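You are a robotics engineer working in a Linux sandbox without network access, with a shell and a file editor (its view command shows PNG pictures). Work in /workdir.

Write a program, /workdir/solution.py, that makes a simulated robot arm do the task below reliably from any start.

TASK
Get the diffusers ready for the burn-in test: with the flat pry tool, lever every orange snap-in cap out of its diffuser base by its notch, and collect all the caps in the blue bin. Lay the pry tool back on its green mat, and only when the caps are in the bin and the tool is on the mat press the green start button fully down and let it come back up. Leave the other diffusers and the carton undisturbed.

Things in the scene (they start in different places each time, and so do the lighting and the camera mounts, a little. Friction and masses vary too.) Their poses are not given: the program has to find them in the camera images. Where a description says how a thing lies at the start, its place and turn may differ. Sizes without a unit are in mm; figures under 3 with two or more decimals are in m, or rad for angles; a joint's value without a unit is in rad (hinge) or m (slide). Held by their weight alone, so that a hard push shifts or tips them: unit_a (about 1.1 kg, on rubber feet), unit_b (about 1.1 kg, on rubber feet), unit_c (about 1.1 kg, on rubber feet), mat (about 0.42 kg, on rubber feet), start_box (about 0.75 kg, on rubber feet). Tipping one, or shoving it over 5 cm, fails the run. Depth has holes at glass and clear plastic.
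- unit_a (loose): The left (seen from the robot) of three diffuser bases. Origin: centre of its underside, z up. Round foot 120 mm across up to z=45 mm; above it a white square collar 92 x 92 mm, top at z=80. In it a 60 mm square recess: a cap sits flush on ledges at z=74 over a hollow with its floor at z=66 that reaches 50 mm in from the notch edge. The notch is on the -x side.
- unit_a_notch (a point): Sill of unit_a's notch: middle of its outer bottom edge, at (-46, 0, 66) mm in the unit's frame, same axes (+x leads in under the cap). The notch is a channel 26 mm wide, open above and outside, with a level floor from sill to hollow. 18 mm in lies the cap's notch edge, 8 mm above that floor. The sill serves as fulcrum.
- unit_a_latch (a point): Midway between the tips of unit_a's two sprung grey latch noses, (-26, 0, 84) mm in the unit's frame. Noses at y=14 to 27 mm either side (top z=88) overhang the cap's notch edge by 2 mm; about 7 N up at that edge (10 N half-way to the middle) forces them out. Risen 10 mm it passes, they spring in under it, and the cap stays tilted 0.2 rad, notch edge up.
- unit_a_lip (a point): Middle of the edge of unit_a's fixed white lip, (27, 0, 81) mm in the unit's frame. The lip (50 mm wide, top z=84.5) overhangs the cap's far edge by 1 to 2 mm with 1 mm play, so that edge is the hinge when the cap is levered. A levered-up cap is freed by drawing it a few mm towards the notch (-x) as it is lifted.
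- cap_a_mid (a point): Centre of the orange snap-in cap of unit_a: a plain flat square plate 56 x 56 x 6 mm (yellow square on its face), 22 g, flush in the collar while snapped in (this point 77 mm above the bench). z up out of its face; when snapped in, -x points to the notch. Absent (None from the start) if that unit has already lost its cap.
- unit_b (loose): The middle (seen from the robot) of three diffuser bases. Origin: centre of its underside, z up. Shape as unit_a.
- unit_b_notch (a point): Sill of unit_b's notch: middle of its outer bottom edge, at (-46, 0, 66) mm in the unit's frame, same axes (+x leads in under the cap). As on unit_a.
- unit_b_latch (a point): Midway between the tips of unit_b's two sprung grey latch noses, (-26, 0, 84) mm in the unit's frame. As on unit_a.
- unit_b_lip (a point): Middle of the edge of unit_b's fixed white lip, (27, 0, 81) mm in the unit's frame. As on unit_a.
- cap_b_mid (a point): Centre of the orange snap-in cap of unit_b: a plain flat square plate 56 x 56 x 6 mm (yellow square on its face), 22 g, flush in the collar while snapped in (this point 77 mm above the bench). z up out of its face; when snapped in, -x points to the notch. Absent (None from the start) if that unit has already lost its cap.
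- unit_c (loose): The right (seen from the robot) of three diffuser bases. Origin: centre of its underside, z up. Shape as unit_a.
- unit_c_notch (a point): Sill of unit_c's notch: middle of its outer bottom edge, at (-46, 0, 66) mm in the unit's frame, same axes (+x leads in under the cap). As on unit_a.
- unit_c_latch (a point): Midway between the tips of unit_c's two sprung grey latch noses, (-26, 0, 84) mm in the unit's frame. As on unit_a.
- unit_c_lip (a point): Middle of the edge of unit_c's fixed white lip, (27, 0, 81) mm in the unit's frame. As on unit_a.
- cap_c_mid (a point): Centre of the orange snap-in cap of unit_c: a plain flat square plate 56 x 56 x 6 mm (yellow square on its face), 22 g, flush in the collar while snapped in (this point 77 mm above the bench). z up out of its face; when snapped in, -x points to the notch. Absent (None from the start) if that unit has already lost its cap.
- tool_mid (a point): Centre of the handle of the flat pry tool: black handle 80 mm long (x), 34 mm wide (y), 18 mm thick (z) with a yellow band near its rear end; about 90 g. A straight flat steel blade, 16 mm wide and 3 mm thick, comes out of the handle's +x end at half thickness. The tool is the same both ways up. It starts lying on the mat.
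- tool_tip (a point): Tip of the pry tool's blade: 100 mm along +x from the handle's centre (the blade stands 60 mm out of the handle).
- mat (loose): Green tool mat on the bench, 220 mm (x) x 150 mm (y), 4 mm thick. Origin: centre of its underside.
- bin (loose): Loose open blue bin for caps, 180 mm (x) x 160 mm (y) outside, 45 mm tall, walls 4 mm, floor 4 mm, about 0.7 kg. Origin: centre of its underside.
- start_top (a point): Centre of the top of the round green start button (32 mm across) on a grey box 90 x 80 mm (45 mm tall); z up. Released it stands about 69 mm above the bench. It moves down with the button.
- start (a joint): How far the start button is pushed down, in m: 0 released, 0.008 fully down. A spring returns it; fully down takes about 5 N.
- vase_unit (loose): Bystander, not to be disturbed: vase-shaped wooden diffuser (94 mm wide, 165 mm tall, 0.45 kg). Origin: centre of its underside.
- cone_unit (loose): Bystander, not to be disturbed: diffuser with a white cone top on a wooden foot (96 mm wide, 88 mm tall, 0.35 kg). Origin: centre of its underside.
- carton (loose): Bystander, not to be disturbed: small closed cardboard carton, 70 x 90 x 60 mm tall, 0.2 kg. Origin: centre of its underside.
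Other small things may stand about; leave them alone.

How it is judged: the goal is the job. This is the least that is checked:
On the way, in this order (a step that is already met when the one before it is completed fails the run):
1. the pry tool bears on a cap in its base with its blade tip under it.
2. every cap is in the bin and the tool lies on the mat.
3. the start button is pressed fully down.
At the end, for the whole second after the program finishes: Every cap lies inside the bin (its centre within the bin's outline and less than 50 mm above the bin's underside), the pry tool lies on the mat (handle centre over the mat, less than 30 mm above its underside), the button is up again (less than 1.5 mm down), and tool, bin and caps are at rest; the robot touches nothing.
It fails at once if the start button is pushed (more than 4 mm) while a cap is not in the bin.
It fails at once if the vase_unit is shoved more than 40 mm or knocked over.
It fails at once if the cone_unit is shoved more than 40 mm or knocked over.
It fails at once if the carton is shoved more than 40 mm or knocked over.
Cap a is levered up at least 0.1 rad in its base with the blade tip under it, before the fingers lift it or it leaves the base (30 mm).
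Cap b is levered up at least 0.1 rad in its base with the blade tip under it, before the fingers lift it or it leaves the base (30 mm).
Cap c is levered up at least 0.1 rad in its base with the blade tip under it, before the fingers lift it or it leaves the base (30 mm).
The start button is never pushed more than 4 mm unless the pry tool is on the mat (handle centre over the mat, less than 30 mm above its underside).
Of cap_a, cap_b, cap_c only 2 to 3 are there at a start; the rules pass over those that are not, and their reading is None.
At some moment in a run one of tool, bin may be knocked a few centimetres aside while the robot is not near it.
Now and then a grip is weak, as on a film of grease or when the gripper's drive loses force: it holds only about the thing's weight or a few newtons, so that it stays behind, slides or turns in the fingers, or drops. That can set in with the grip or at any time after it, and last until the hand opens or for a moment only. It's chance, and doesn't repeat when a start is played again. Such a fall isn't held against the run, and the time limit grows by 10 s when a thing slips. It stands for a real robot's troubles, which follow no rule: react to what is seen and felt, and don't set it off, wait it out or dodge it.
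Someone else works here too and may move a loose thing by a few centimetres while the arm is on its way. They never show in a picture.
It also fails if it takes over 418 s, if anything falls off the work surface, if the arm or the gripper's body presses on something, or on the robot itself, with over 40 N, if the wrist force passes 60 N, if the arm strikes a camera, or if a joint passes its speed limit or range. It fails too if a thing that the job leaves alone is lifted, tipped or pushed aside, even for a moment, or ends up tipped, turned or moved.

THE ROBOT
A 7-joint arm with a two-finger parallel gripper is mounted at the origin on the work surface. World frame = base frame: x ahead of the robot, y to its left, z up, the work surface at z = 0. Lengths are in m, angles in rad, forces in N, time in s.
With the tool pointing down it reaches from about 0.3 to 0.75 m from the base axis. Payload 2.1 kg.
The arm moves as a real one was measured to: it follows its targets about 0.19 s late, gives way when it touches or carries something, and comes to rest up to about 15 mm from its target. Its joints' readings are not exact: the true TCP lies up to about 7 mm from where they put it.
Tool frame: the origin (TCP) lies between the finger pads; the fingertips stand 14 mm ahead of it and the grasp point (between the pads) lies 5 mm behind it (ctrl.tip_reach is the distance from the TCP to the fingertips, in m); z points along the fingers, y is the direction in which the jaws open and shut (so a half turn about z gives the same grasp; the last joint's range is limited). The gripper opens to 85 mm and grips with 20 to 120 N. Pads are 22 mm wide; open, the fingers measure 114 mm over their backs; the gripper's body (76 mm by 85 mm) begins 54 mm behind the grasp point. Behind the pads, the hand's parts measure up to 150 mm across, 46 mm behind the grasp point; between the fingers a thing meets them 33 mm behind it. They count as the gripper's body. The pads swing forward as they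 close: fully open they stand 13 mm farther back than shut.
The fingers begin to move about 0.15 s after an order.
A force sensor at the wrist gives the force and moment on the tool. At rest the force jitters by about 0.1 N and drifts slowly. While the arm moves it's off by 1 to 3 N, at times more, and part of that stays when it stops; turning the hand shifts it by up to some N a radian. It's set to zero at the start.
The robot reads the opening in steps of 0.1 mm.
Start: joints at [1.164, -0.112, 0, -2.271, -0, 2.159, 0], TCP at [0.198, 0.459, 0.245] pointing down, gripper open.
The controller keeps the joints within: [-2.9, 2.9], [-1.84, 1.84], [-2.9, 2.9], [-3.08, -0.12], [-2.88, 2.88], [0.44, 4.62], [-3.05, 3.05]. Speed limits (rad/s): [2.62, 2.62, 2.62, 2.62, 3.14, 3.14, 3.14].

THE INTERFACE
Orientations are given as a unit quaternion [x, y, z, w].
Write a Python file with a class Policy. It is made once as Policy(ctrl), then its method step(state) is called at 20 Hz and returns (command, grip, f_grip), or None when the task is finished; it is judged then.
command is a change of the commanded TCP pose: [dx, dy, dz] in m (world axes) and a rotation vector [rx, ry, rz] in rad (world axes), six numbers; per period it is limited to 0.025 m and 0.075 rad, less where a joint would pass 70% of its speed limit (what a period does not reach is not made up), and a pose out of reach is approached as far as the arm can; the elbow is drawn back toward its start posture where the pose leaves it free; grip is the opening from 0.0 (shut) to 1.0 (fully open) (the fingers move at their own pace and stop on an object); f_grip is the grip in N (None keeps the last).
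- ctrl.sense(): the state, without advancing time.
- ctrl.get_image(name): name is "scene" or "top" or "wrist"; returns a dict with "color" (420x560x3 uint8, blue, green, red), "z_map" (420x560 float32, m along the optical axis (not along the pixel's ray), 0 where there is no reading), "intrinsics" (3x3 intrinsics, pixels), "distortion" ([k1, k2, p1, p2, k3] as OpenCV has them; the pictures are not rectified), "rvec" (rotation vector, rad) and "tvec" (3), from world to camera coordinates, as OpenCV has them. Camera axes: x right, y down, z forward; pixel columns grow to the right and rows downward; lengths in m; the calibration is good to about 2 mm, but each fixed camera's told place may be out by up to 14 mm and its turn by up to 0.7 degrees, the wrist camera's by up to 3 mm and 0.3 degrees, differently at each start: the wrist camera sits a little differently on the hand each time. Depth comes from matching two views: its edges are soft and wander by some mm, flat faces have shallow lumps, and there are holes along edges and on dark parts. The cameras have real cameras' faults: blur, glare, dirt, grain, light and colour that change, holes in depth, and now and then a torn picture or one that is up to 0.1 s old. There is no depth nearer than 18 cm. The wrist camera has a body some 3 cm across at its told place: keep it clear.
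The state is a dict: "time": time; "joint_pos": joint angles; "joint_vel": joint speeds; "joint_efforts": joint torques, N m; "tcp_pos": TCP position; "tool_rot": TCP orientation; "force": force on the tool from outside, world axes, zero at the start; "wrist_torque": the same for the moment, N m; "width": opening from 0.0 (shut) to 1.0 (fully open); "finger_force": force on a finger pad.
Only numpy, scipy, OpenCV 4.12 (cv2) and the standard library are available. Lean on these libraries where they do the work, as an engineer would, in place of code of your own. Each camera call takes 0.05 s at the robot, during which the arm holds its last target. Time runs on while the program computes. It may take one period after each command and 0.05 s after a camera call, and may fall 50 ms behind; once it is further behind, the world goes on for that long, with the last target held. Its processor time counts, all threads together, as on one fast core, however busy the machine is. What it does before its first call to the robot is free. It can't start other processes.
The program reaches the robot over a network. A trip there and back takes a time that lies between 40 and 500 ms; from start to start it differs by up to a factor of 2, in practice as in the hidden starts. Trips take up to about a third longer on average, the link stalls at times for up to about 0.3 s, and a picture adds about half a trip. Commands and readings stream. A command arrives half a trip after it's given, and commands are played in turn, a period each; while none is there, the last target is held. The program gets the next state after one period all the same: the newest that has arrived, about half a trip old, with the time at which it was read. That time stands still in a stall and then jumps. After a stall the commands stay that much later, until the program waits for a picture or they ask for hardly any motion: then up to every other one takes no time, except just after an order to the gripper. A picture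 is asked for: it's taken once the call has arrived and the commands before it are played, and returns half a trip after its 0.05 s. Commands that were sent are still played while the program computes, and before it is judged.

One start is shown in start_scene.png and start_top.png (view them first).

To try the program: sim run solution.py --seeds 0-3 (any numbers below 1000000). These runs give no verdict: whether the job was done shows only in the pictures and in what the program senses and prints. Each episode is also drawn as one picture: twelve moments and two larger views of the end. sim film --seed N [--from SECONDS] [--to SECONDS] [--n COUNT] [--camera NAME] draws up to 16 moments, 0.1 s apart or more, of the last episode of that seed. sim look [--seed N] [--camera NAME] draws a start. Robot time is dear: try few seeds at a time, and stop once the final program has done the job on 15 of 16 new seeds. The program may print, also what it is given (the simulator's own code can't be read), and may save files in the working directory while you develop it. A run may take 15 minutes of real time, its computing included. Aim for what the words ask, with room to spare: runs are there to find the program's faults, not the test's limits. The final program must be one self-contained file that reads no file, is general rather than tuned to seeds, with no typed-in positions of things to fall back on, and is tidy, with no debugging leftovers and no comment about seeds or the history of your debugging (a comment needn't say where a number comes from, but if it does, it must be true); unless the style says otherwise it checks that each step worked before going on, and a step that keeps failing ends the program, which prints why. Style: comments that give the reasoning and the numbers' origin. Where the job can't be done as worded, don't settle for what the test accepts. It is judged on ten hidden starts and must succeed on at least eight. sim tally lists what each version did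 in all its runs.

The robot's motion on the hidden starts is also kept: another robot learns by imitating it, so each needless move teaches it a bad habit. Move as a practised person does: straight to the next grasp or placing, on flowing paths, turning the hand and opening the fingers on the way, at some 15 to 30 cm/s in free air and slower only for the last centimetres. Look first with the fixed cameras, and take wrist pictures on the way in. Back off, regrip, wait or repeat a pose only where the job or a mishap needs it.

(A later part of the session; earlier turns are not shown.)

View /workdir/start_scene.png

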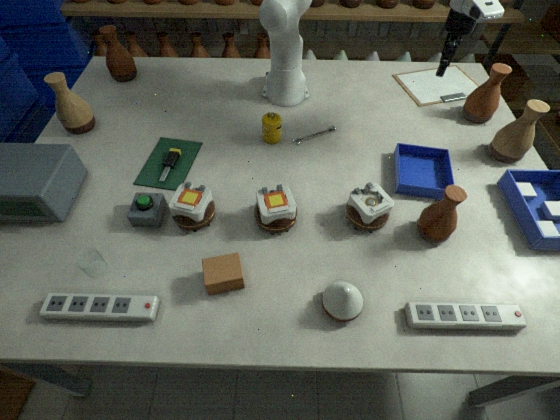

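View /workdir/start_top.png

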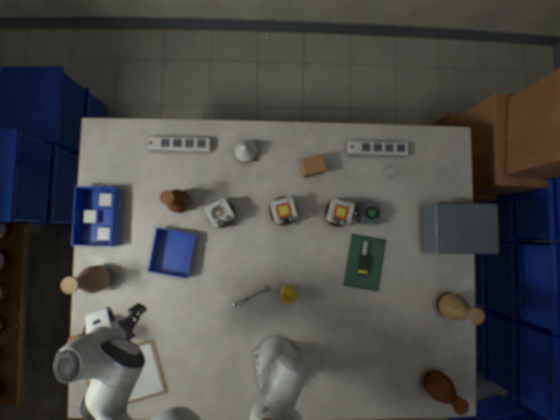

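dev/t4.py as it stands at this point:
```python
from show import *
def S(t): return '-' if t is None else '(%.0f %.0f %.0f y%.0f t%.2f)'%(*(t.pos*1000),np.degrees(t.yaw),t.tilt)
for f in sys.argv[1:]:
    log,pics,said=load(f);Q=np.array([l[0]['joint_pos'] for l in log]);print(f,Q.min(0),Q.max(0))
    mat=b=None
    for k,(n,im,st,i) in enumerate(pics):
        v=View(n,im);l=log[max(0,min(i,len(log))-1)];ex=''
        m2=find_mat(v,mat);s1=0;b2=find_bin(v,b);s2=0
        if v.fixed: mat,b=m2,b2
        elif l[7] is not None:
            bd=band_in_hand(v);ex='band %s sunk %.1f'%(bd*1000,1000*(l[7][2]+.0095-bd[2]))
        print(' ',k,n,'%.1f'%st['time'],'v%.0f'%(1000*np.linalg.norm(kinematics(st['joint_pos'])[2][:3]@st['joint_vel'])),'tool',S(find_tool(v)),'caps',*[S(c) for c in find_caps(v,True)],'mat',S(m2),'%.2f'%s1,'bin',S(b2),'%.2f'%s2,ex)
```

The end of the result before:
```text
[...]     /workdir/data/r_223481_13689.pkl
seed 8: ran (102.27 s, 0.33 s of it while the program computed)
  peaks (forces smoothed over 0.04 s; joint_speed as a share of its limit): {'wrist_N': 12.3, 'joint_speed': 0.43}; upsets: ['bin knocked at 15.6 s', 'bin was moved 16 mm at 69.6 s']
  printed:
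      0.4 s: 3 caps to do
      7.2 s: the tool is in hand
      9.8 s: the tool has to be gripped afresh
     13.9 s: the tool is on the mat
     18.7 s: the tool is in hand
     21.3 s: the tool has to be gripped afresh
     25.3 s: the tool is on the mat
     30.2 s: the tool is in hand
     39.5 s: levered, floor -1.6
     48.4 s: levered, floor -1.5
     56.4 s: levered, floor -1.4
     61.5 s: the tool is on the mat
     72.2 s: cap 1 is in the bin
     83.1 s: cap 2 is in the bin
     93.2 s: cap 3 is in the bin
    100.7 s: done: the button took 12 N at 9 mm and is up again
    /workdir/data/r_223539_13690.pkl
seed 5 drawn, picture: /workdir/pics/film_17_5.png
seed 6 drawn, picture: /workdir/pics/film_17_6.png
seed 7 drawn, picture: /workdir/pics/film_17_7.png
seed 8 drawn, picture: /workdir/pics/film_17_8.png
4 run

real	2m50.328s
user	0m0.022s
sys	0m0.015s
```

```bash
cd /workdir; python3 dev/t4.py 13686 13687 13689 13690 | grep "band\|^1\|^  [12] " | cut -c1-220; python3 dev/show.py 13690 4 33
```

View /workdir/pics/a.png

View /workdir/pics/b.png

```text
13686 [-0.6021 -0.4415 -0.8262 -2.9257 -0.5366  2.159  -1.0717] [ 1.164   0.6093  0.3639 -1.7025  0.3157  3.366   0.784 ]
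  1 wrist 4.9 v4 tool (382 -409 24 y4 t0.01) caps mat (397 -396 7 y3 t0.00) 0.00 bin - 0.00 
  2 wrist 10.0 v3 tool - caps (608 -269 82 y-27 t0.01) mat (405 -400 8 y6 t0.00) 0.00 bin - 0.00 band [-37.0211   1.1823   0.7967] sunk 0.2
  3 wrist 18.4 v1 tool - caps (592 -84 81 y-20 t0.01) mat (401 -392 6 y3 t0.00) 0.00 bin - 0.00 band [-37.1204   1.1975   1.3874] sunk -0.4
  4 wrist 26.4 v1 tool - caps (552 214 81 y9 t0.00) mat - 0.00 bin - 0.00 band [-36.7863   0.9646  -0.2328] sunk 1.2
  5 wrist 36.7 v5 tool - caps mat (397 -396 6 y3 t0.00) 0.00 bin - 0.00 band [-37.4995   1.3629   2.9101] sunk -2.0
13687 [-0.6893 -0.3637 -0.5997 -2.8813 -0.3326  2.159  -0.7518] [ 1.164   0.6738  0.4131 -1.6007  0.4864  3.3307  0.9235]
  1 top 0.8 v0 tool (419 345 20 y344 t0.00) caps (646 -8 80 y-7 t0.00) (624 -185 82 y-10 t0.00) (586 170 80 y16 t0.00) mat (432 345 4 y168 t0.00) 0.00 bin (399 -407 4 y171 t0.00) 0.00 
  2 wrist 3.7 v9 tool (431 343 28 y349 t0.01) caps mat (444 342 11 y165 t0.00) 0.00 bin - 0.00 
  3 wrist 9.4 v4 tool - caps (630 -192 85 y-12 t0.01) mat - 0.00 bin (413 -422 9 y81 t0.00) 0.00 band [-40.8405   1.6202   1.6466] sunk -0.7
  4 wrist 17.5 v4 tool - caps (653 -15 85 y-5 t0.01) mat - 0.00 bin - 0.00 band [-40.8912   1.4979   1.5733] sunk -0.7
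  5 wrist 25.5 v4 tool - caps (595 165 85 y11 t0.01) mat - 0.00 bin - 0.00 band [-40.9831   1.6251   2.3451] sunk -1.4
  6 wrist 33.2 v22 tool - caps mat (444 342 10 y168 t0.00) 0.00 bin - 0.00 band [-41.3923   1.6325   3.6973] sunk -2.8
13689 [-0.5808 -0.4038 -0.6466 -2.9084 -0.3208  2.159  -0.8151] [ 1.164   0.6291  0.5177 -1.6811  0.3833  3.4311  0.6124]
  1 top 0.9 v1 tool (371 330 17 y4 t0.00) caps (559 -184 83 y-18 t0.00) (552 17 79 y2 t0.00) mat (402 332 4 y15 t0.00) 0.00 bin (383 -334 4 y177 t0.00) 0.00 
  2 wrist 3.4 v11 tool (387 335 27 y11 t0.02) caps mat (414 331 9 y15 t0.00) 0.00 bin - 0.00 
  3 wrist 9.0 v4 tool - caps (568 -184 84 y-17 t0.02) mat - 0.00 bin (396 -331 8 y177 t0.00) 0.00 band [-40.1572  -0.2876   0.136 ] sunk 0.3
  4 wrist 16.7 v2 tool - caps (571 -185 90 y-16 t0.17) (563 16 85 y5 t0.01) mat - 0.00 bin - 0.00 band [-39.5749  -0.7633  -6.6813] sunk 7.1
  5 wrist 19.4 v16 tool - caps mat (414 331 9 y15 t0.00) 0.00 bin - 0.00 band [-39.8997  -0.7793  -5.1526] sunk 5.6
  7 wrist 28.4 v5 tool - caps (570 -185 90 y-15 t0.16) (563 16 84 y5 t0.00) mat - 0.00 bin - 0.00 band [-39.169   -0.5145  -2.1384] sunk 2.1
  8 wrist 36.3 v13 tool - caps mat (414 331 8 y15 t0.00) 0.00 bin - 0.00 band [-39.6182  -0.3416   0.0154] sunk -0.1
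13690 [-0.7914 -0.4411 -0.6112 -2.879  -0.2178  2.159  -0.9177] [ 1.164   0.6783  0.3444 -1.5817  0.2662  3.3692  0.106 ]
  1 wrist 5.1 v5 tool (387 -450 27 y355 t0.00) caps mat (412 -432 10 y177 t0.00) 0.00 bin - 0.00 
  2 wrist 9.8 v3 tool - caps (550 -252 85 y-24 t0.02) mat (400 -430 11 y174 t0.00) 0.00 bin - 0.00 band [-37.6023  -0.6198   3.17  ] sunk -1.5
  3 wrist 12.3 v13 tool (536 -273 84 y260 t0.00) caps mat (412 -432 10 y177 t0.00) 0.00 bin - 0.00 band [-37.6473  -0.3351   3.5007] sunk -1.8
  5 wrist 21.3 v4 tool - caps (550 -252 85 y-24 t0.02) mat (412 -432 11 y177 t0.00) 0.00 bin - 0.00 band [-37.0794  -0.6058  -7.0253] sunk 6.3
  6 wrist 23.6 v13 tool (533 -272 83 y256 t0.07) caps mat (412 -432 9 y177 t0.00) 0.00 bin - 0.00 band [-37.1655  -0.3107  -6.5499] sunk 5.8
  8 wrist 32.6 v4 tool - caps (550 -252 85 y-24 t0.01) mat (412 -432 11 y177 t0.00) 0.00 bin - 0.00 band [-36.5231  -0.3634   0.1437] sunk -0.4
  9 wrist 41.6 v3 tool - caps (681 -16 85 y-0 t0.01) mat - 0.00 bin - 0.00 band [-35.9569  -0.3725  -1.9838] sunk 1.7
  10 wrist 50.7 v4 tool - caps (605 218 85 y18 t0.01) (682 -15 91 y1 t0.18) mat - 0.00 bin - 0.00 band [-35.505   -0.717   -3.4202] sunk 3.2
  11 wrist 59.8 v11 tool - caps mat (412 -432 9 y177 t0.00) 0.00 bin - 0.00 band [-36.485   -0.2024   0.048 ] sunk -0.3
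```

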